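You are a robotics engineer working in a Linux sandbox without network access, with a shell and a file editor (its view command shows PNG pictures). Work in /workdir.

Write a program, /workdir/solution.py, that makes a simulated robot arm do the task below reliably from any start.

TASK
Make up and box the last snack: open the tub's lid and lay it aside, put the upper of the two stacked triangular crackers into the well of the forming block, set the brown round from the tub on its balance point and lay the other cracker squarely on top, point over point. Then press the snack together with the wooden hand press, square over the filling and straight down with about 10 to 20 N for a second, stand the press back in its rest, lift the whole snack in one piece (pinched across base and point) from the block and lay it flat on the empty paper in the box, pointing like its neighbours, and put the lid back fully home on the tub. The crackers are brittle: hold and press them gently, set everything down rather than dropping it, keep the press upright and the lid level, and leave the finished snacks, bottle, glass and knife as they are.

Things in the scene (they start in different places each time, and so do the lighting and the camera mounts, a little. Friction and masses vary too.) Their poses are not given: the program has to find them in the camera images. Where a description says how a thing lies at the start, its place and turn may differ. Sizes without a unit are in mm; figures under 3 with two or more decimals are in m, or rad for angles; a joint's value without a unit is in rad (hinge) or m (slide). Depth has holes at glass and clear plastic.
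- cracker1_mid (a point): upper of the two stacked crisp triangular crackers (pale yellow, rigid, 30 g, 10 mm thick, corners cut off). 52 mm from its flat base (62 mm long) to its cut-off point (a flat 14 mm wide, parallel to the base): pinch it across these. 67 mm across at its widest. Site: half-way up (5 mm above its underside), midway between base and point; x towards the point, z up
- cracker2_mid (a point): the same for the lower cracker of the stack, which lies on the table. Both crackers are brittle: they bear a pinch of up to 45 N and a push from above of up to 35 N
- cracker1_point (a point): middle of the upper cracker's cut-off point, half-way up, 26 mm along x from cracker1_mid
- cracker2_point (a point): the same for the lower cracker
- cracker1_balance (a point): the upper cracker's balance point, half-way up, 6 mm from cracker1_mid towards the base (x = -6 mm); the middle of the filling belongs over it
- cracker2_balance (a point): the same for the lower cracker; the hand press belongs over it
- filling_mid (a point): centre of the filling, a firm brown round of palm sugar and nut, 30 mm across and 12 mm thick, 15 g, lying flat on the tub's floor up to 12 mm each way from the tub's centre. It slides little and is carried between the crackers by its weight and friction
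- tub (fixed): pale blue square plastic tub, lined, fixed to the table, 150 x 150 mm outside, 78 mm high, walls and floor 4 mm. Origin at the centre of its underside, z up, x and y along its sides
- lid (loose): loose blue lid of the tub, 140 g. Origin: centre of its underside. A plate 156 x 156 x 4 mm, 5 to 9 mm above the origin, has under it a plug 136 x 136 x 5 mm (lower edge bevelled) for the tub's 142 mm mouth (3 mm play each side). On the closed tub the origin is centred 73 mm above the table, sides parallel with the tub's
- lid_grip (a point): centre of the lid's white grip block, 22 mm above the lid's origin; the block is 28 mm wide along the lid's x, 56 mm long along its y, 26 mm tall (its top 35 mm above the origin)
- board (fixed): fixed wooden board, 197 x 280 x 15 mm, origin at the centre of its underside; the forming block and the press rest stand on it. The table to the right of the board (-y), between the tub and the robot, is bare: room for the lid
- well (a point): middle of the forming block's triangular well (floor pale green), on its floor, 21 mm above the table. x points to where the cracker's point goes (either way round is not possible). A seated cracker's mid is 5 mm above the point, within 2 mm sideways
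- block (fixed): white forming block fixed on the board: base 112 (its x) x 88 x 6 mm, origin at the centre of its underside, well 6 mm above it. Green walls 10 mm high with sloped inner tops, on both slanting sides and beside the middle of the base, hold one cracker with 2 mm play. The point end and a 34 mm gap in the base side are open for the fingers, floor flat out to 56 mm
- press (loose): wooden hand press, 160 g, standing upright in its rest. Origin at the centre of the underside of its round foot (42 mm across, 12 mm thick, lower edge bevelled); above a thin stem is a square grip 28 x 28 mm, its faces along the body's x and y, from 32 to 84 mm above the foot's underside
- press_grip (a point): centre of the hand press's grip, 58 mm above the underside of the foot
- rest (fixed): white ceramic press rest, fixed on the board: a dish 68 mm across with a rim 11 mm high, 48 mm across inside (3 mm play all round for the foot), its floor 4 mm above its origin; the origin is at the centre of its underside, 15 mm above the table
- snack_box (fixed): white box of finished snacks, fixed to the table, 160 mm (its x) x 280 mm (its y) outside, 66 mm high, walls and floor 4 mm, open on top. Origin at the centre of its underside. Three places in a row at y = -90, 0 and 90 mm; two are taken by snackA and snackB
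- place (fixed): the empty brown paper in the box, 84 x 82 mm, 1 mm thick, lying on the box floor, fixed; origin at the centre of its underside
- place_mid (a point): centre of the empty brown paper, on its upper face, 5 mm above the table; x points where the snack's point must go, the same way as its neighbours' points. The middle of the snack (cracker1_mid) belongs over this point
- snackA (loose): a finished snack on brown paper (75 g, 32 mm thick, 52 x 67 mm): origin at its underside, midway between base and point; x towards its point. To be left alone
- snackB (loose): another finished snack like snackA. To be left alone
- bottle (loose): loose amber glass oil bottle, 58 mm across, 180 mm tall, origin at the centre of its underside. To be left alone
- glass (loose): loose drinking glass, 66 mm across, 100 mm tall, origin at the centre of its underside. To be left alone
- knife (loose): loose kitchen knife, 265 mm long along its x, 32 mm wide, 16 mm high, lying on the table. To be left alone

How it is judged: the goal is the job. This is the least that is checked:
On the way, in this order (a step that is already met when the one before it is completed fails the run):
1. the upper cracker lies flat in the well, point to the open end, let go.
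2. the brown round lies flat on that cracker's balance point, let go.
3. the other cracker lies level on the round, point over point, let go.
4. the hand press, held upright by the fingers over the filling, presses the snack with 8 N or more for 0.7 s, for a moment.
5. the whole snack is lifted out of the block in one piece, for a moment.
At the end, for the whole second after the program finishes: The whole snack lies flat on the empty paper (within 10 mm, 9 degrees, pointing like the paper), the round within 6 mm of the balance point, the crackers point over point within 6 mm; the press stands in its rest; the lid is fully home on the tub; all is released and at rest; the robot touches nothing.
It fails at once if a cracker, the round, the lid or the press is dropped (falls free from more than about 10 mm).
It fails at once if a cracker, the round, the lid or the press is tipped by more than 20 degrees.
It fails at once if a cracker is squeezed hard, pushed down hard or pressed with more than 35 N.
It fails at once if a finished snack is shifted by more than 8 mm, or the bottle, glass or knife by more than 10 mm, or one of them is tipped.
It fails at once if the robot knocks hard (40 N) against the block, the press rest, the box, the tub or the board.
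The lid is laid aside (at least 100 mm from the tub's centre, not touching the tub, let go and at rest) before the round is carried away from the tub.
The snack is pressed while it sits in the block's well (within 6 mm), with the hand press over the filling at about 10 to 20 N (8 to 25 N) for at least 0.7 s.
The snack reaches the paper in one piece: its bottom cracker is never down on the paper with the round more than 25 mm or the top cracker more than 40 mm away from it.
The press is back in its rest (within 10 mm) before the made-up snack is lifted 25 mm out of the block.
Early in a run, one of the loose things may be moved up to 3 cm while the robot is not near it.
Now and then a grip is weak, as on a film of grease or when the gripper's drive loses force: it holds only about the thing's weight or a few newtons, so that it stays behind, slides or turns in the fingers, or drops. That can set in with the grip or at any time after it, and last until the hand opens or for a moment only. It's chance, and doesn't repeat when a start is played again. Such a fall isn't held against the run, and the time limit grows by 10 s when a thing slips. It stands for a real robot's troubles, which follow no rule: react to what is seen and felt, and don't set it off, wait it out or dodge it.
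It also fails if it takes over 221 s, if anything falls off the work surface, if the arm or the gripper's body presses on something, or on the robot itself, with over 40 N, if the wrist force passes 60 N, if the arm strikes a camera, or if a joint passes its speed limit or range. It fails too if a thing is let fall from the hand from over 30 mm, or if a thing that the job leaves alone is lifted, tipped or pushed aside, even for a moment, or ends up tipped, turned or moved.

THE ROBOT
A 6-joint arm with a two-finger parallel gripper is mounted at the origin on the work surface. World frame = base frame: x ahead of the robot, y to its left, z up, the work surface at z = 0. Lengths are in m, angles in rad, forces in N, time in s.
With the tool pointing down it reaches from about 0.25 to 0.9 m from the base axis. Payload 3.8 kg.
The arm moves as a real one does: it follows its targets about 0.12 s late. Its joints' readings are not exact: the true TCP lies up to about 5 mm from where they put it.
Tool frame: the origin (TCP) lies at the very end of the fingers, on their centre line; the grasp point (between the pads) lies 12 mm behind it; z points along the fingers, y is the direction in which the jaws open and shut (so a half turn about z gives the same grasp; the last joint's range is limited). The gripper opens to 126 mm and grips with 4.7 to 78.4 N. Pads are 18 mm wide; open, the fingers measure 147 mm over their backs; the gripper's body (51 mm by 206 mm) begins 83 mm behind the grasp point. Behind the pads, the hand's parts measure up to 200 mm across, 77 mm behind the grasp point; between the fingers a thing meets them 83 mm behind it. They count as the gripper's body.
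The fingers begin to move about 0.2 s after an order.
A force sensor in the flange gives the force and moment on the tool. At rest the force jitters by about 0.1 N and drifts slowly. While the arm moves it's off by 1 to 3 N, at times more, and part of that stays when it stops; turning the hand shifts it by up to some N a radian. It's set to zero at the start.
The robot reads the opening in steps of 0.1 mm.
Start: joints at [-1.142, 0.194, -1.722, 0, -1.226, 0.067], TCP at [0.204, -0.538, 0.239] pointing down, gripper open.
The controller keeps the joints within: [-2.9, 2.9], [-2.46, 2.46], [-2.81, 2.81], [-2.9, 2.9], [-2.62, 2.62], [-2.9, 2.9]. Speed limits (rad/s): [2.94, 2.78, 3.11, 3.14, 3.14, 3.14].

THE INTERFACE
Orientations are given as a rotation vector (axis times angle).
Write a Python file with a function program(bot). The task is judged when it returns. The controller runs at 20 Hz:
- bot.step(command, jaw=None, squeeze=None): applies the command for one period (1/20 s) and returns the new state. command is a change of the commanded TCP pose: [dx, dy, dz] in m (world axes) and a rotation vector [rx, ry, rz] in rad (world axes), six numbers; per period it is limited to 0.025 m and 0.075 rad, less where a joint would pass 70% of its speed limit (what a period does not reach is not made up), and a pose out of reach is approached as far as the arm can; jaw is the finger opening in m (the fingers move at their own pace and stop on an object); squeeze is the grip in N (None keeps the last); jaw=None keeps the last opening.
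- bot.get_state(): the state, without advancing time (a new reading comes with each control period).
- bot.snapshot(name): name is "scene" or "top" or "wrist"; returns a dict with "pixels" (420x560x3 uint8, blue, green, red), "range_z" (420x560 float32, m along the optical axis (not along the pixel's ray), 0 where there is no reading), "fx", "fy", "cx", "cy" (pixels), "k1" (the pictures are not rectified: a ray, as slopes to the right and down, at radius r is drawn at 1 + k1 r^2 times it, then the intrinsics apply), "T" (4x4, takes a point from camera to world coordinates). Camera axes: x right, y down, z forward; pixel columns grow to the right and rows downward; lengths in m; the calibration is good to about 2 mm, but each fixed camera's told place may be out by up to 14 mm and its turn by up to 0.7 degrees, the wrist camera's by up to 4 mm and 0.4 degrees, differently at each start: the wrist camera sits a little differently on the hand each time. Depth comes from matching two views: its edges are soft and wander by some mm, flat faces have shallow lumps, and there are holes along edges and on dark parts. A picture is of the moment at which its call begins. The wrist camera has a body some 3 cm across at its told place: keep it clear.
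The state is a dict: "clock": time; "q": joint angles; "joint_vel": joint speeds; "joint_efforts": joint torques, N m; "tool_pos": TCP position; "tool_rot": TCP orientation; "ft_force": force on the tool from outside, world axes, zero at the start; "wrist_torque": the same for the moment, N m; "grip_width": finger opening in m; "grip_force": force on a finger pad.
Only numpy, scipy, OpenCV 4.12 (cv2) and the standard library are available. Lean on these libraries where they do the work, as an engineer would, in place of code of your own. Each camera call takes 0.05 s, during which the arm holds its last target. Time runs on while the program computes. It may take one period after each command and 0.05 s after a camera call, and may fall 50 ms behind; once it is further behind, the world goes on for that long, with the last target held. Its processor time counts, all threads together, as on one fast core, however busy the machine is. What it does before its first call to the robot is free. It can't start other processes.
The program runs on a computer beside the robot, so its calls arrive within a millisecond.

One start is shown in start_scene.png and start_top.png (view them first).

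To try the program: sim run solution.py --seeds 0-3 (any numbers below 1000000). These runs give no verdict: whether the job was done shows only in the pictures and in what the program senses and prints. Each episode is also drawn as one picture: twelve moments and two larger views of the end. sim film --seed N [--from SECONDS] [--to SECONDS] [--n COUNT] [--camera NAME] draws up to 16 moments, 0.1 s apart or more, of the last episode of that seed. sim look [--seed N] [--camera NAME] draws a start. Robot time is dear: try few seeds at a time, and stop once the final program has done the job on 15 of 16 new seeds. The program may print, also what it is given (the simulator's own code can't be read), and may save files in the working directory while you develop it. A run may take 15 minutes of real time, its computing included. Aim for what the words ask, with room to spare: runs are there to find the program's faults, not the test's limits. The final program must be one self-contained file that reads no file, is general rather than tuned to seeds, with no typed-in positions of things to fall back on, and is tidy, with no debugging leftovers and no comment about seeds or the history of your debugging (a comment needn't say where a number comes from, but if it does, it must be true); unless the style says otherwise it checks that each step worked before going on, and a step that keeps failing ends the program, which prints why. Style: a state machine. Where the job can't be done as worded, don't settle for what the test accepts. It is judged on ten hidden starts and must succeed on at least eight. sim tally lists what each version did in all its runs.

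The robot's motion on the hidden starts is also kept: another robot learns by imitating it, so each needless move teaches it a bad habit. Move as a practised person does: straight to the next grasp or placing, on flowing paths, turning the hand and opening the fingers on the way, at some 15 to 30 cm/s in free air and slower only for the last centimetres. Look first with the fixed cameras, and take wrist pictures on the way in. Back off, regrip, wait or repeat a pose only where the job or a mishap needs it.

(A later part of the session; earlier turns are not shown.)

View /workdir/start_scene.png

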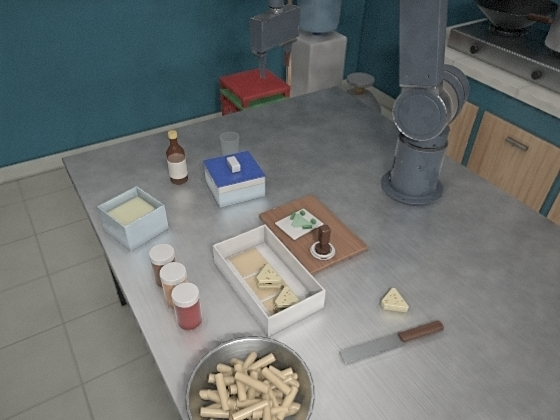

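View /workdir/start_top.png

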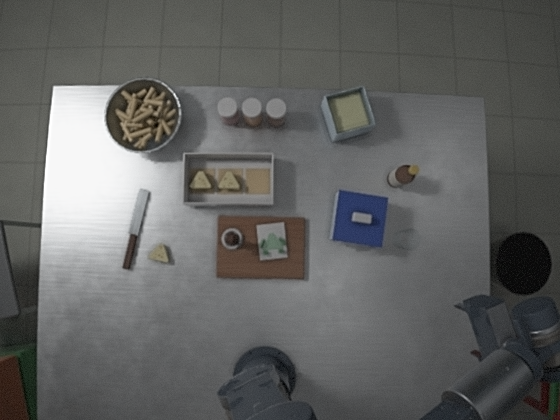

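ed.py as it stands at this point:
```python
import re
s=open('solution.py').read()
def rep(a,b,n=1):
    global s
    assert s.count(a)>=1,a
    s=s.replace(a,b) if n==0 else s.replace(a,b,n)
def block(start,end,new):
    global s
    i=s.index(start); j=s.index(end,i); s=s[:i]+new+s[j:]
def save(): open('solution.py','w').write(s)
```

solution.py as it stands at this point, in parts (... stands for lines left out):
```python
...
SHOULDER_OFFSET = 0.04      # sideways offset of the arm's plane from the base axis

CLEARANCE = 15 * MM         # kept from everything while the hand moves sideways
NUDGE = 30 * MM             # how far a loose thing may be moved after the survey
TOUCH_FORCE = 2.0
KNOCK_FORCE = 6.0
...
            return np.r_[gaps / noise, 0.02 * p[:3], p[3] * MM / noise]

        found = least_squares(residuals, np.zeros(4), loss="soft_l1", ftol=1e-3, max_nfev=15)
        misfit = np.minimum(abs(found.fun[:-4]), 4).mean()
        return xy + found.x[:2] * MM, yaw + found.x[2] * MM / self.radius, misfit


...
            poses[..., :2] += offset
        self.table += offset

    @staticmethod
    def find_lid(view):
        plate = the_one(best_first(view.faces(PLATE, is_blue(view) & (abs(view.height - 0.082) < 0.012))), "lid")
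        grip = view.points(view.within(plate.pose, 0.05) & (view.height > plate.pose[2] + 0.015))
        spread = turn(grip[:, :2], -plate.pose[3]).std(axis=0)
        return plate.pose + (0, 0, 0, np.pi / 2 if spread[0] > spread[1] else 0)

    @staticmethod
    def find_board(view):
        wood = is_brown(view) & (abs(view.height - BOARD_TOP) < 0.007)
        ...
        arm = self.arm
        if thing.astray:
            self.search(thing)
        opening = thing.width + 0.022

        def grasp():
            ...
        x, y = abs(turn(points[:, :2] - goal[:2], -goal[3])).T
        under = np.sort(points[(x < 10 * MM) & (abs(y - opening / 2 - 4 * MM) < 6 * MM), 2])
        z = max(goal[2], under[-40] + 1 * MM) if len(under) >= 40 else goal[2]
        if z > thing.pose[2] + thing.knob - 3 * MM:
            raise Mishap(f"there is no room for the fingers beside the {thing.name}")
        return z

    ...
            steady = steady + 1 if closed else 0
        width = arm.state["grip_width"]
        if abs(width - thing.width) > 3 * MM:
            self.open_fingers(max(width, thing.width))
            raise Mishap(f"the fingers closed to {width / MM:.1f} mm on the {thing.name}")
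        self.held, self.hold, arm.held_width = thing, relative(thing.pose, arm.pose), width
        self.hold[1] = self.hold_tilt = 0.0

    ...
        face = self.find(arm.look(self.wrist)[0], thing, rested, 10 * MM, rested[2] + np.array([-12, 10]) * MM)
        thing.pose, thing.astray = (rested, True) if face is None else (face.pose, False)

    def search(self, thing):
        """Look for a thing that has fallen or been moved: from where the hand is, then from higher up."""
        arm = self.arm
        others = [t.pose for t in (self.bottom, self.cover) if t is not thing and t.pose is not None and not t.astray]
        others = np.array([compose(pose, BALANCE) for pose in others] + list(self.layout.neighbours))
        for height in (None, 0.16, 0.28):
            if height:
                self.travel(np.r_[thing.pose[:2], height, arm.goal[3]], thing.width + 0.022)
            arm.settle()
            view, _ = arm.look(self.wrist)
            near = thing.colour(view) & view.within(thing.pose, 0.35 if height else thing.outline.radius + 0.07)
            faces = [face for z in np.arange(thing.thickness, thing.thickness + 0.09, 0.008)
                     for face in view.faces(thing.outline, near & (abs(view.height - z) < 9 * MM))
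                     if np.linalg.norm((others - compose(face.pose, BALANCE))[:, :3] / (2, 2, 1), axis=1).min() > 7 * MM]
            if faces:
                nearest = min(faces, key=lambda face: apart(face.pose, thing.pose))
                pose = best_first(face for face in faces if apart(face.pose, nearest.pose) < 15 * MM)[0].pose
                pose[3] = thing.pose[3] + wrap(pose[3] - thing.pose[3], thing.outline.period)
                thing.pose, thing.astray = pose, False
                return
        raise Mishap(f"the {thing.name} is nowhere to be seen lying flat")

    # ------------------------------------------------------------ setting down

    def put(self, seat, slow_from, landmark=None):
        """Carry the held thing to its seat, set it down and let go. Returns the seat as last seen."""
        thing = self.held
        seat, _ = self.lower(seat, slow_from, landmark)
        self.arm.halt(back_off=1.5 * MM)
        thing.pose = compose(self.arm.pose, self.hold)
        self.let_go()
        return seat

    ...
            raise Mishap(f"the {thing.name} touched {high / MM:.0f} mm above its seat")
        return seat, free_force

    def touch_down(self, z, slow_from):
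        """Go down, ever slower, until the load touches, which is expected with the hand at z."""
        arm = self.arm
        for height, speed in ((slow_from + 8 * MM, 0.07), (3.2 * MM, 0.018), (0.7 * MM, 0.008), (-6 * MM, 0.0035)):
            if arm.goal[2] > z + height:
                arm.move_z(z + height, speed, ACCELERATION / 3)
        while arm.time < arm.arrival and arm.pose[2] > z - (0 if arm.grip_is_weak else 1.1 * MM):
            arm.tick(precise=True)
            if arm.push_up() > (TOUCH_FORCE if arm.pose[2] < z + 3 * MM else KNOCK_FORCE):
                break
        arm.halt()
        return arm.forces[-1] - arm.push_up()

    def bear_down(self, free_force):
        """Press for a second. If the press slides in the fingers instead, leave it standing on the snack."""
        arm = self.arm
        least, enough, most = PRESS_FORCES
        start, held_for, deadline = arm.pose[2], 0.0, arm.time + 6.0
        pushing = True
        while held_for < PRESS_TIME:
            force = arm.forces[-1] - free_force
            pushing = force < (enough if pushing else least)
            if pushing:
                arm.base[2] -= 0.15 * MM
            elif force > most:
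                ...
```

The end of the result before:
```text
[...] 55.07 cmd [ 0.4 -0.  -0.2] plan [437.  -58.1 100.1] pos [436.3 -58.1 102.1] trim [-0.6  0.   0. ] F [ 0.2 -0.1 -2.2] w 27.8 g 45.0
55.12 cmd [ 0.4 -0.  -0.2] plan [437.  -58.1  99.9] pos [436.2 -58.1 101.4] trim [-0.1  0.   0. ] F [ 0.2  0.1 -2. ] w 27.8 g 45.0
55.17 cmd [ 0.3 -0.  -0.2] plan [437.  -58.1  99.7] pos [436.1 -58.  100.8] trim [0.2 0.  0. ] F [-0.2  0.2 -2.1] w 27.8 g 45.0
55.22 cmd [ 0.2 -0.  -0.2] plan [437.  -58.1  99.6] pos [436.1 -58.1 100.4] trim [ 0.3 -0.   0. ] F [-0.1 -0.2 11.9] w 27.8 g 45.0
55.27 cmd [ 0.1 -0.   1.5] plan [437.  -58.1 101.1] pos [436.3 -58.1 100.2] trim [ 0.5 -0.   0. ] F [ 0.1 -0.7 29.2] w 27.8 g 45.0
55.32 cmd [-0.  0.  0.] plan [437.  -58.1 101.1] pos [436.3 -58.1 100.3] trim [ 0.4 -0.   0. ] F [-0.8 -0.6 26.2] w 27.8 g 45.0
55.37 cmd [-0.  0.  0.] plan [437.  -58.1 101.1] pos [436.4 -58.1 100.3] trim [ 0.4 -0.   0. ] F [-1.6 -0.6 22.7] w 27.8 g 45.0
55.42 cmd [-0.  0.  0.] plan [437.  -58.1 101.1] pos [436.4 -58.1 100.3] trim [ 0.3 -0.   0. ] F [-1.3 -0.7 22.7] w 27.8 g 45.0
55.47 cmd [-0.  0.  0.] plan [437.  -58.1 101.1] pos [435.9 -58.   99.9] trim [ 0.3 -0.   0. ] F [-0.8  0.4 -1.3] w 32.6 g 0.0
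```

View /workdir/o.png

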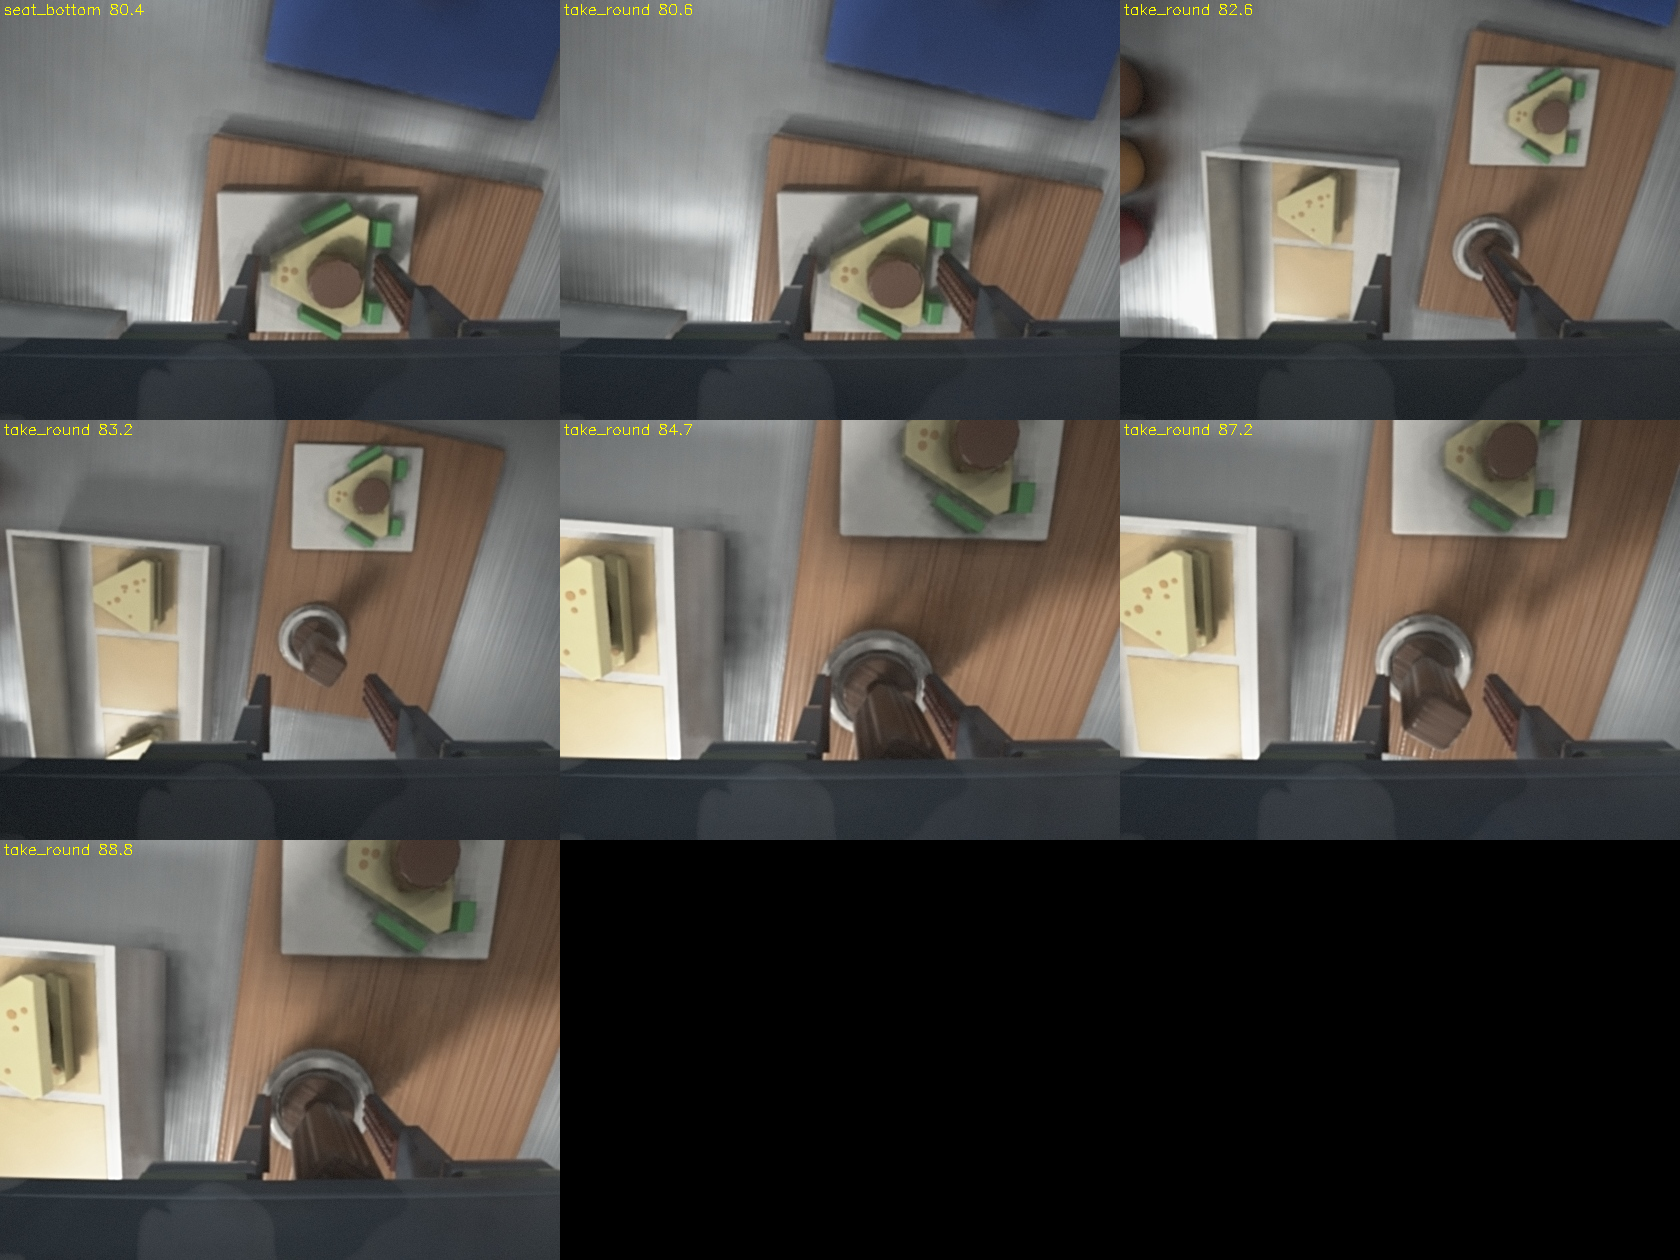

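```bash
cd /workdir; cat > e7.py <<'E'
from ed import *
block("    def search(self, thing):","    # ------------------------------------------------------------ setting down",'''    def search(self, thing):
        """Look for a thing that has fallen or been moved: from where the hand is, then from higher up."""
        arm = self.arm
        for height in (None, 0.16, 0.28):
            if height:
                self.travel(np.r_[thing.pose[:2], height, arm.goal[3]], thing.width + 2 * FINGER_GAP)
            arm.settle()
            view, _ = arm.look(self.wrist)
            near = thing.colour(view) & view.within(thing.pose, 0.35)
            faces = [face for z in np.arange(thing.thickness, thing.thickness + 0.09, 0.008)
                     for face in view.faces(thing.outline, near & (abs(view.height - z) < 9 * MM))
                     if not self.is_something_else(face.pose, thing)]
            if faces:
                nearest = min(faces, key=lambda face: apart(face.pose, thing.pose))
                pose = best_first(face for face in faces if apart(face.pose, nearest.pose) < 15 * MM)[0].pose
                pose[3] = thing.pose[3] + wrap(pose[3] - thing.pose[3], thing.outline.period)
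                thing.pose, thing.astray = pose, False
                return
        kind = Broken if thing is self.snack else Mishap
        raise kind(f"the {thing.name} is nowhere to be seen lying flat")

    def is_something_else(self, pose, thing):
        """Is this face, which looks like the thing's, part of something whose place is known?"""
        if thing is self.round:
            return apart(pose, self.press.pose) < 25 * MM
        crackers = [compose(other.pose, BALANCE) for other in (self.bottom, self.cover)
                    if other is not thing and other.pose is not None and not other.astray]
        return any(apart(compose(pose, BALANCE), other) < 15 * MM and abs(pose[2] - other[2]) < 6 * MM
                   for other in crackers + list(self.layout.neighbours))

''')
rep("opening = thing.width + 0.022","opening = thing.width + 2 * FINGER_GAP")
rep("NUDGE = 30","FINGER_GAP = 11 * MM        # between an open finger and the thing to be taken\nNUDGE = 30")
rep('''        misfit = np.minimum(abs(found.fun[:-4]), 4).mean()
''','''        misfit = np.minimum(abs(found.fun[:-4]), 4).mean() + max(0.0, abs(found.fun[-1]) - 4)
''')
rep('''            self.open_fingers(max(width, thing.width))
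''','''            self.open_fingers(max(width, thing.width))
            self.back_off(0.025)
''')
rep('''    @staticmethod
    def finger_height(view,''','''    def finger_height(self, view,''')
rep('''        if z > thing.pose[2] + thing.knob - 3 * MM:
''','''        if thing is self.snack and z > goal[2] + 5 * MM:
            raise Broken("there is no whole snack to take")
        if z > thing.pose[2] + thing.knob - 3 * MM:
''')
block("    def touch_down(","    def bear_down(",'''    def touch_down(self, z, slow_from):
        """Go down, ever slower, until the load touches, which is expected with the hand at z.

        The last millimetre waits for the arm to catch up, as a joint that breaks free would make it jump.
        Returns the force felt just before the touch.
        """
        arm = self.arm
        creep_at = arm.time
        for height, speed in ((slow_from + 8 * MM, 0.07), (3.2 * MM, 0.018), (1.0 * MM, 0.008)):
            if arm.goal[2] > z + height:
                creep_at = arm.move_z(z + height, speed, ACCELERATION / 3).easing
        creeping, deadline = False, creep_at + 3.5
        while arm.time < deadline and arm.pose[2] > z - (0 if arm.grip_is_weak else 1.1 * MM):
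            if not creeping and arm.time >= creep_at and (arm.pose[2] < z + 3.5 * MM or arm.time > creep_at + 1.5):
                creeping = True
                arm.move_z(z - 6 * MM, 0.0035)
            arm.tick(precise=True)
            if arm.push_up() > (TOUCH_FORCE if arm.pose[2] < z + 3 * MM else KNOCK_FORCE):
                break
        arm.halt()
        return arm.forces[-1] - arm.push_up()

''')
save()
E
python3 e7.py; sed -n '/^# -* the job/,$p' solution.py; awk 'length>120' solution.py
```

```text
# ---------------------------------------------------------------- the job

class Job:
    """The state machine. Each state is a method that returns the next state or raises a Mishap."""

    def __init__(self, bot):
        self.arm = Arm(bot)
        self.top, self.wrist = Camera(bot, "top"), Camera(bot, "wrist")
        self.lid = Thing("lid", PLATE, is_blue, 0.009, 0.028, -0.004, 30.0, np.pi, knob=0.026)
        self.bottom, self.cover = make_cracker("upper cracker"), make_cracker("other cracker")
        self.round = Thing("round", DISC, is_brown, 0.012, 0.030, 0.0095, 10.0, np.pi / 12)
        self.press = Thing("press", GRIP, is_brown, 0.084, 0.028, 0.037, 45.0, np.pi / 2, flare=0.007)
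        self.snack = replace(make_cracker("snack"), thickness=0.032, sink=0.0295, squeeze=16.0)
        self.layout = self.tub = self.parking = self.stack = self.well = self.rest = self.paper = None
        self.held = self.hold = None    # the thing in the hand, and its pose relative to the hand
        self.hold_tilt = 0.0
        self.pressed = False

    def run(self):
        take_again = {
            self.park_lid: self.take_lid, self.seat_bottom: self.take_bottom, self.set_round: self.take_round,
            self.lay_cover: self.take_cover, self.press_snack: self.take_press, self.stand_press: self.take_press,
            self.box_snack: self.take_snack, self.close_tub: self.fetch_lid}
        failures = Counter()
        state = self.survey
        while state is not None:
            try:
                state = state()
            except Mishap as mishap:
                print(f"{self.arm.state['clock']:.1f} s, {state.__name__}: {mishap}")
                self.come_to_rest(mishap)
                failures[state] += 1
                if failures[state] >= TRIES:
                    print(f"Stopped: {state.__name__} failed {TRIES} times, last because {mishap}.")
                    return
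                if isinstance(mishap, Broken):
                    state = self.start_snack_anew
                elif self.held is None:
                    state = take_again.get(state, state)
        print(f"Done after {self.arm.state['clock']:.1f} s.")

    def come_to_rest(self, mishap):
        """Stop the arm. If the thing has left the hand, note where that happened and open the fingers."""
        self.arm.brake()
        self.arm.on_grip_regained = None
        try:
            if isinstance(mishap, Slip):
                raise mishap
            self.arm.settle()
        except Slip:
            self.held.pose, self.held.astray = compose(self.arm.pose, self.hold), True
            self.let_go()
            self.arm.settle()

    # ------------------------------------------------------------ states

    def survey(self):
        self.layout = layout = Layout(levelled_view(self.top))
        calibrate_wrist(self.wrist, self.arm.bot.get_state())
        self.arm = Arm(self.arm.bot)
        self.lid.pose, self.press.pose, self.bottom.pose = layout.lid, layout.press, layout.stack
        self.well, self.paper = layout.well, layout.paper
        self.parking = layout.parking_place(layout.lid)
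        return self.take_lid

    def take_lid(self):
        def note_tub():
            if self.tub is None:
                self.tub = self.lid.pose - UP * self.lid.thickness
                camera_error = (self.tub - self.layout.lid)[:2]
                self.layout.shift(camera_error)
                self.parking[:3] += np.r_[camera_error, self.tub[2] - LID_SEAT]

        self.take(self.lid, self.parking, on_sight=note_tub)
        return self.park_lid

    def park_lid(self):
        self.put(self.parking, slow_from=5 * MM)
        self.check_placed(self.lid, self.parking, 20 * MM, height_error=8 * MM)
        return self.take_bottom

    def take_bottom(self):
        def note_lower_cracker():
            if self.stack is None:
                self.cover.pose = self.bottom.pose - UP * self.bottom.thickness
                self.stack = self.cover.pose - UP * self.cover.thickness

        self.take(self.bottom, self.well, on_sight=note_lower_cracker)
        return self.seat_bottom

    def seat_bottom(self):
        self.well = self.put(self.well, slow_from=12 * MM, landmark=Landmark("forming block", BLOCK, is_pale))
        self.check_placed(self.bottom, self.well, 3 * MM, yaw_error=0.1)
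        return self.take_round

    def take_round(self):
        if self.round.pose is None:
            floor = self.tub[2] - LID_SEAT + TUB_FLOOR
            self.round.pose = np.r_[self.tub[:2], floor + self.round.thickness, 0.0]
        self.take(self.round, self.well)
        return self.set_round

    def set_round(self):
        balance_point = compose(self.bottom.pose, BALANCE)
        self.put(balance_point, slow_from=3 * MM)
        self.check_placed(self.round, balance_point, 3 * MM)
        return self.take_cover

    def take_cover(self):
        self.take(self.cover, self.well)
        return self.lay_cover

    def lay_cover(self):
        seat = np.r_[self.bottom.pose[:2], self.round.pose[2], self.bottom.pose[3]]
        self.put(seat, slow_from=3 * MM)
        self.check_placed(self.cover, seat, 3 * MM, yaw_error=0.08)
        self.snack.pose, self.bottom.pose, self.round.pose, self.cover.pose = self.cover.pose, None, None, None
        return self.take_press

    def take_press(self):
        def note_rest():
            if self.rest is None:
                self.rest = self.press.pose - UP * self.press.thickness

        self.take(self.press, self.well, on_sight=note_rest)
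        return self.stand_press if self.pressed else self.press_snack

    def press_snack(self):
        _, free_force = self.lower(compose(self.snack.pose, BALANCE), slow_from=3 * MM)
        self.bear_down(free_force)
        self.pressed = True
        self.lift()
        return self.stand_press

    def stand_press(self):
        self.put(self.rest, slow_from=9 * MM)
        self.check_placed(self.press, self.rest, 5 * MM)
        return self.take_snack

    def take_snack(self):
        self.take(self.snack, self.paper)
        return self.box_snack

    def box_snack(self):
        self.paper = self.put(self.paper, slow_from=3 * MM, landmark=Landmark("empty paper", PAPER, is_tan))
        self.check_placed(self.snack, self.paper, 6 * MM, yaw_error=0.1)
        return self.fetch_lid

    def start_snack_anew(self):
        """The lower layers have fallen out of the grip: lay the top cracker back and gather the parts."""
        if self.held is self.snack:
            self.held = self.cover
        if self.held is None:
            self.cover.pose, self.cover.astray = self.snack.pose, True
        else:
            self.put(self.stack, slow_from=3 * MM)
            self.check_placed(self.cover, self.stack, 20 * MM)
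        for part in (self.bottom, self.round):
            part.pose, part.astray = (self.well + self.paper) / 2, True
        self.snack.pose, self.snack.astray, self.pressed = None, False, False
        return self.take_bottom

    def fetch_lid(self):
        self.take(self.lid, self.tub)
        return self.close_tub

    def close_tub(self):
        self.put(self.tub, slow_from=7 * MM)
        self.check_placed(self.lid, self.tub, 5 * MM, height_error=2 * MM, tilt=0.025)
        return self.withdraw

    def withdraw(self):
        self.arm.run_until(self.arm.move_z(self.arm.goal[2] + 0.07, VERTICAL_SPEED).end + LAG)

    # ------------------------------------------------------------ seeing

    @staticmethod
    def sight(view, landmark, guess):
        """The exact pose of a landmark that lies near the guess and may be partly hidden, or None."""
        mask = (landmark.colour(view) & (abs(view.height - guess[2]) < 7 * MM)
                & view.within(guess, landmark.outline.radius + 25 * MM))
        faces = [face for face in view.faces(landmark.outline, mask, guess) if apart(face.pose, guess) < 30 * MM]
        return best_first(faces)[0].pose if faces else None

    def find(self, view, thing, expected, reach, heights):
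        """The face of a loose thing nearest to where it is expected, or None."""
        mask = (thing.colour(view) & (view.height > heights[0]) & (view.height < heights[1])
                & view.within(expected, thing.outline.radius + reach))
        faces = view.faces(thing.outline, mask, expected) if reach < 15 * MM else []
        faces = faces or view.faces(thing.outline, mask)
        if not faces:
            return None
        face = min(faces, key=lambda f: apart(f.pose, expected))
        face.pose[3] = expected[3] + wrap(face.pose[3] - expected[3], thing.outline.period)
        if thing is self.round:
            face.pose[3] = expected[3]
        return face

    @staticmethod
    def has_lower_layer(view, top):
        """Does the side of a second cracker show where it belongs under a snack's top?"""
        depth = float(top[2]) - view.height
        side = view.points(is_yellow(view) & (depth > 23 * MM) & (depth < 29 * MM) & ~view.hand)
        return (abs(TRIANGLE.gaps(side[:, :2], top[:2], top[3])) < 4 * MM).sum() > 30

    def find_held(self, view, hand):
        """Measure how the thing sits in the hand. Returns how far it has slid down since last measured."""
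        thing, expected = self.held, compose(hand, self.hold)
        heights = hand[2] - thing.knob - 6 * MM, expected[2] + 12 * MM
        face = self.find(view, thing, expected, 10 * MM, heights)
        if face is None:
            return 0.0
        self.hold, self.hold_tilt = relative(face.pose, hand), face.tilt
        if thing is self.snack and not self.has_lower_layer(view, face.pose):
            raise Broken("the snack's lower cracker is not in the hand")
        return expected[2] - face.pose[2]

    def check_hold(self):
        if self.find_held(*self.arm.look(self.wrist)) > 3 * MM:
            raise WeakGrip(f"the {self.held.name} has slid in the fingers")

    def check_placed(self, thing, seat, distance, yaw_error=np.inf, height_error=3 * MM, tilt=0.07):
        """Look between the opened fingers: does the thing lie level on its seat?"""
        view, _ = self.arm.look(self.wrist)
        face = self.find(view, thing, thing.pose, 10 * MM, thing.pose[2] + np.array([-12, 10]) * MM)
        if face is None:
            thing.astray = True
            raise Mishap(f"the {thing.name} is not where it was set down")
        thing.pose = face.pose
        off, high = apart(face.pose, seat), face.pose[2] - thing.thickness - seat[2]
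        turned = abs(wrap(face.pose[3] - seat[3], thing.outline.period))
        if off > distance or abs(high) > height_error or turned > yaw_error or face.tilt > tilt:
            raise Mishap(f"the {thing.name} lies {off / MM:.1f} mm off, {high / MM:.1f} mm high, "
                         f"turned {np.degrees(turned):.0f} and tilted {np.degrees(face.tilt):.0f} degrees")

    # ------------------------------------------------------------ moving

    def obstacles(self):
        """The surveyed points, and the loose things where they now lie."""
        parts = [self.layout.obstacles]
        for thing in (self.lid, self.bottom, self.round, self.cover, self.press, self.snack):
            if thing is not self.held and thing.pose is not None and not thing.astray:
                face = np.concatenate([thing.outline.rim[::3] * scale for scale in (1.0, 0.6, 0.2)])
                height = thing.pose[2] + thing.knob * (np.hypot(*face.T) < 0.035)
                parts.append(np.c_[thing.pose[:2] + turn(face, thing.pose[3]), height])
        return np.concatenate(parts)

    def travel(self, goal, opening):
        """Set off for a point over the goal, at its height or as much higher as is safe."""
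        start, points = self.arm.goal, self.obstacles()
        shares = np.linspace(0, 1, 3 + int(max(apart(start, goal) / 0.02, abs(goal[3] - start[3]) / 0.15)))
        floor = [max(hand_floor(points, start + (goal - start) * s, opening, self.held, self.hold)) for s in shares]
        floor = ndimage.maximum_filter1d(floor, 3)
        hover = np.r_[goal[:2], max(goal[2], floor[-1]), goal[3]]
        funnel = hover[2] + np.minimum(0.5 * (1 - shares) * apart(start, goal), 0.02)
        across = self.arm.travel(hover, np.maximum(floor, np.where(shares > 0.5, funnel, 0)))
        if self.held is None:
            self.arm.next_jaw = (across.start, opening)

    def home_in(self, goal, aim, gap, opening):
        """Come in over the goal, `gap` above it, and correct it from a wrist picture taken on the way."""
        arm = self.arm
        for _ in range(4):
            self.travel(goal + UP * gap, opening)
            deadline = arm.arrival + LAG
            while arm.time < deadline:
                rest = abs(arm.goal - arm.pose)
                if np.hypot(*rest[:2]) < 0.02 and rest[2] < 0.06 and rest[3] < 0.15:
                    break
                arm.tick()
            view, hand = arm.look(self.wrist)
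            goal = aim(view, hand)
            error = apart(goal, arm.goal) + 0.03 * abs(goal[3] - arm.goal[3])
            if error < 20 * MM and goal[2] + gap < arm.goal[2] + 5 * MM:
                correction = arm.shift(goal)
                if error > 6 * MM:
                    arm.run_until(correction.easing)
                return goal, view
        raise Mishap("the pictures do not agree on where to go")

    def grasp_yaw(self, thing, destination):
        """The hand's yaw for taking a thing: in the last joint's range, the body clear, and the least turning."""
        first = wrap(thing.pose[3] + np.pi / 2, thing.grip_period)
        if thing is self.round:
            first = wrap(self.arm.goal[3], thing.grip_period)
        count = int(2 * np.pi / thing.grip_period)
        points, options = self.obstacles(), []
        for yaw in first + thing.grip_period * np.arange(-count, count + 1):
            if in_joint_range(thing.pose, yaw):
                onward = self.placing_yaw(thing, thing.pose[3] - yaw, yaw, destination)
                body_floor = hand_floor(points, np.r_[thing.pose[:3], yaw], 0.0)[1]
                crowding = max(0.0, body_floor - (thing.pose[2] - thing.sink))
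                options.append((abs(yaw - self.arm.goal[3]) + abs(onward - yaw) + 200 * crowding, yaw))
        return min(options)[1]

    def placing_yaw(self, thing, held_yaw, hand_yaw, seat):
        """The hand's yaw for setting a thing on a seat, nearest to the yaw it has."""
        if thing in (self.round, self.press):
            yaws = hand_yaw + np.arange(-12, 13) * np.pi / 12
        else:
            period = np.pi if thing is self.lid else 2 * np.pi
            yaws = wrap(seat[3] - held_yaw, period) + period * np.arange(-2, 3)
        return min(yaws, key=lambda yaw: abs(yaw - hand_yaw) + 100 * (not in_joint_range(seat, yaw)))

    # ------------------------------------------------------------ taking

    def take(self, thing, destination, on_sight=None):
        """Go to a thing, close on it and begin to lift it."""
        arm = self.arm
        if thing.astray:
            self.search(thing)
        opening = thing.width + 2 * FINGER_GAP

        def grasp():
            return np.r_[thing.pose[:2], thing.pose[2] - thing.sink, self.grasp_yaw(thing, destination)]

        def aim(view, _):
            face = self.find(view, thing, thing.pose, NUDGE + 0.02, thing.pose[2] + np.array([-8, 10]) * MM)
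            if face is None:
                thing.astray = True
                raise Mishap(f"the {thing.name} is not where it was")
            thing.pose = face.pose
            return grasp()

        goal = grasp()
        if apart(goal, arm.goal) < 4 * MM and abs(goal[3] - arm.goal[3]) < 0.1 and arm.goal[2] < goal[2] + 0.02:
            arm.shift(goal)     # the open fingers are still round it
        else:
            goal, view = self.home_in(goal, aim, thing.sink + thing.knob + CLEARANCE, opening)
            goal[2] = self.finger_height(view, thing, goal, opening)
        self.reach_down(goal[2], thing)

        arm.jaw, arm.squeeze, arm.next_jaw = thing.width - 0.012, thing.squeeze, None
        arm.run_until(arm.time + 0.15, precise=True)
        face = self.find(arm.look(self.wrist)[0], thing, thing.pose, 6 * MM, thing.pose[2] + np.array([-8, 8]) * MM)
        if face is not None:
            thing.pose = face.pose
        if on_sight:
            on_sight()
        self.await_grip(thing)
        self.lift()

    def reach_down(self, z, thing):
        """Lower the open fingers round the thing, until just before they arrive."""
        arm = self.arm
        if arm.goal[2] > z + 0.05:
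            arm.move_z(z + 0.025, VERTICAL_SPEED)
        if arm.goal[2] > z + 5 * MM:
            arm.move_z(z + 5 * MM, 0.07, ACCELERATION / 3)
        last = arm.move_z(z, 0.02)
        while arm.time < last.end - PERIOD:
            arm.tick(precise=True)
            if arm.push_up() > KNOCK_FORCE:
                self.back_off(0.025)
                raise Mishap(f"a finger met something beside the {thing.name}")

    def back_off(self, height):
        """Get off something that was met too early."""
        arm = self.arm
        arm.halt(back_off=max(0.0, arm.pose[2] - arm.planned(arm.time)[2]) + 4 * MM)
        arm.run_until(arm.move_z(arm.goal[2] + height, VERTICAL_SPEED).end)

    def finger_height(self, view, thing, goal, opening):
        """The height for the fingertips: as planned, or just above what lies beside the thing."""
        clear_of_hand = cv2.dilate(view.hand.astype(np.uint8), np.ones((13, 13), np.uint8)) == 0
        points = view.points(view.within(goal, opening) & clear_of_hand & ~view.holes)
        x, y = abs(turn(points[:, :2] - goal[:2], -goal[3])).T
        under = np.sort(points[(x < 10 * MM) & (abs(y - opening / 2 - 4 * MM) < 6 * MM), 2])
        z = max(goal[2], under[-40] + 1 * MM) if len(under) >= 40 else goal[2]
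        if thing is self.snack and z > goal[2] + 5 * MM:
            raise Broken("there is no whole snack to take")
        if z > thing.pose[2] + thing.knob - 3 * MM:
            raise Mishap(f"there is no room for the fingers beside the {thing.name}")
        return z

    def await_grip(self, thing):
        arm = self.arm
        deadline, steady = arm.time + 1.0, 0
        while steady < 2 and arm.time < deadline:
            before = arm.state["grip_width"]
            arm.tick()
            closed = abs(arm.state["grip_width"] - before) < 0.3 * MM and before < thing.width + 0.012
            steady = steady + 1 if closed else 0
        width = arm.state["grip_width"]
        if abs(width - thing.width) > 3 * MM:
            self.open_fingers(max(width, thing.width))
            self.back_off(0.025)
            raise Mishap(f"the fingers closed to {width / MM:.1f} mm on the {thing.name}")
        self.held, self.hold, arm.held_width = thing, relative(thing.pose, arm.pose), width
        self.hold[1] = self.hold_tilt = 0.0

    def lift(self):
        """Start upwards, and feel and see that the thing comes along. If not, set it back and let go."""
        arm, thing = self.arm, self.held
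        rested = compose(arm.pose, self.hold)
        arm.on_grip_regained = None
        try:
            rise = arm.move_z(arm.goal[2] + 0.04, 0.1)
            while arm.time < rise.easing - 1.5 * PERIOD and not arm.grip_is_weak:
                arm.tick()
            if arm.grip_is_weak:
                raise WeakGrip(f"the grip on the {thing.name} is weak")
            self.check_hold()
        except Mishap as mishap:
            self.set_back(rested)
            raise Mishap(str(mishap)) from mishap

    def set_back(self, rested):
        """Undo a failed lift: leave the thing where it rested, with the fingers open."""
        arm, thing = self.arm, self.held
        arm.brake()
        with suppress(Slip):
            arm.settle()
            with suppress(Broken):
                self.find_held(*arm.look(self.wrist))
            if compose(arm.pose, self.hold)[2] > rested[2] + 1.5 * MM:
                self.touch_down(rested[2] - self.hold[2], slow_from=0.0)
                arm.halt(back_off=1.5 * MM)
        arm.brake()
        self.let_go()
        face = self.find(arm.look(self.wrist)[0], thing, rested, 10 * MM, rested[2] + np.array([-12, 10]) * MM)
        thing.pose, thing.astray = (rested, True) if face is None else (face.pose, False)

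    def search(self, thing):
        """Look for a thing that has fallen or been moved: from where the hand is, then from higher up."""
        arm = self.arm
        for height in (None, 0.16, 0.28):
            if height:
                self.travel(np.r_[thing.pose[:2], height, arm.goal[3]], thing.width + 2 * FINGER_GAP)
            arm.settle()
            view, _ = arm.look(self.wrist)
            near = thing.colour(view) & view.within(thing.pose, 0.35)
            faces = [face for z in np.arange(thing.thickness, thing.thickness + 0.09, 0.008)
                     for face in view.faces(thing.outline, near & (abs(view.height - z) < 9 * MM))
                     if not self.is_something_else(face.pose, thing)]
            if faces:
                nearest = min(faces, key=lambda face: apart(face.pose, thing.pose))
                pose = best_first(face for face in faces if apart(face.pose, nearest.pose) < 15 * MM)[0].pose
                pose[3] = thing.pose[3] + wrap(pose[3] - thing.pose[3], thing.outline.period)
                thing.pose, thing.astray = pose, False
                return
        kind = Broken if thing is self.snack else Mishap
        raise kind(f"the {thing.name} is nowhere to be seen lying flat")

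    def is_something_else(self, pose, thing):
        """Is this face, which looks like the thing's, part of something whose place is known?"""
        if thing is self.round:
            return apart(pose, self.press.pose) < 25 * MM
        crackers = [compose(other.pose, BALANCE) for other in (self.bottom, self.cover)
                    if other is not thing and other.pose is not None and not other.astray]
        return any(apart(compose(pose, BALANCE), other) < 15 * MM and abs(pose[2] - other[2]) < 6 * MM
                   for other in crackers + list(self.layout.neighbours))

    # ------------------------------------------------------------ setting down

    def put(self, seat, slow_from, landmark=None):
        """Carry the held thing to its seat, set it down and let go. Returns the seat as last seen."""
        thing = self.held
        seat, _ = self.lower(seat, slow_from, landmark)
        self.arm.halt(back_off=1.5 * MM)
        thing.pose = compose(self.arm.pose, self.hold)
        self.let_go()
        return seat

    def lower(self, seat, slow_from, landmark=None):
        """Bring the held thing's underside down on the seat, slowly from `slow_from` above it.

        Returns the seat as last seen, and the force felt just before the thing touched it.
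        """
        arm, thing = self.arm, self.held
        unseen = landmark is not None

        def hand_goal():
            yaw = self.placing_yaw(thing, self.hold[3], arm.goal[3], seat)
            droop = thing.outline.radius * np.sin(self.hold_tilt) if self.hold_tilt > 0.06 else 0.0
            return np.r_[seat[:2] - turn(self.hold[:2], yaw), seat[2] + thing.thickness + droop - self.hold[2], yaw]

        def aim(view, hand):
            nonlocal seat, unseen
            self.find_held(view, hand)
            seen = self.sight(view, landmark, seat) if landmark else None
            if seen is not None:
                seat, unseen = seen, False
            if unseen:
                raise Mishap(f"the {landmark.name} is not to be seen")
            return hand_goal()

        arm.on_grip_regained = self.check_hold
        goal, _ = self.home_in(hand_goal(), aim, slow_from + 0.022, thing.width)
        if arm.goal[2] > goal[2] + slow_from + 0.05:
            arm.move_z(goal[2] + slow_from + 0.025, VERTICAL_SPEED)
        near = arm.move_z(goal[2] + slow_from + 5 * MM, 0.07, ACCELERATION / 3)
        arm.move_z(goal[2] + slow_from, 0.018)
        arm.run_until(near.end - 2 * PERIOD, precise=True)
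        arm.on_grip_regained = None
        goal = aim(*arm.look(self.wrist))
        if goal[2] > arm.goal[2] - 1 * MM:
            arm.brake()
        arm.shift(goal)

        free_force = self.touch_down(goal[2], slow_from)
        high = arm.pose[2] - goal[2]
        if high > 3 * MM:
            self.back_off(slow_from + 0.02)
            raise Mishap(f"the {thing.name} touched {high / MM:.0f} mm above its seat")
        return seat, free_force

    def touch_down(self, z, slow_from):
        """Go down, ever slower, until the load touches, which is expected with the hand at z.

        The last millimetre waits for the arm to catch up, as a joint that breaks free would make it jump.
        Returns the force felt just before the touch.
        """
        arm = self.arm
        creep_at = arm.time
        for height, speed in ((slow_from + 8 * MM, 0.07), (3.2 * MM, 0.018), (1.0 * MM, 0.008)):
            if arm.goal[2] > z + height:
                creep_at = arm.move_z(z + height, speed, ACCELERATION / 3).easing
        creeping, deadline = False, creep_at + 3.5
        while arm.time < deadline and arm.pose[2] > z - (0 if arm.grip_is_weak else 1.1 * MM):
            if not creeping and arm.time >= creep_at and (arm.pose[2] < z + 3.5 * MM or arm.time > creep_at + 1.5):
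                creeping = True
                arm.move_z(z - 6 * MM, 0.0035)
            arm.tick(precise=True)
            if arm.push_up() > (TOUCH_FORCE if arm.pose[2] < z + 3 * MM else KNOCK_FORCE):
                break
        arm.halt()
        return arm.forces[-1] - arm.push_up()

    def bear_down(self, free_force):
        """Press for a second. If the press slides in the fingers instead, leave it standing on the snack."""
        arm = self.arm
        least, enough, most = PRESS_FORCES
        start, held_for, deadline = arm.pose[2], 0.0, arm.time + 6.0
        pushing = True
        while held_for < PRESS_TIME:
            force = arm.forces[-1] - free_force
            pushing = force < (enough if pushing else least)
            if pushing:
                arm.base[2] -= 0.15 * MM
            elif force > most:
                arm.base[2] += 0.3 * MM
            else:
                arm.base[2] = arm.pose[2]       # with the target where the arm is, joint friction holds the force
            held_for = held_for + PERIOD if least < force < most else 0.0
            arm.tick()
            if arm.pose[2] < start - 2 * MM or arm.grip_is_weak or arm.time > deadline:
                self.press.pose = compose(np.r_[arm.pose[:2], start, arm.pose[3]], self.hold)
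                self.press.pose[2] = self.snack.pose[2] + self.press.thickness
                self.let_go()
                raise Mishap("the press does not hold the force")

    def let_go(self):
        width, self.held = self.held.width, None
        self.open_fingers(width)

    def open_fingers(self, width):
        arm = self.arm
        arm.held_width = arm.next_jaw = arm.on_grip_regained = None
        arm.jaw = width + 0.016
        deadline = arm.time + 1.0
        while arm.state["grip_width"] < arm.jaw - 6 * MM and arm.time < deadline:
            arm.tick()


def program(bot):
    cv2.setNumThreads(1)
    Job(bot).run()
```

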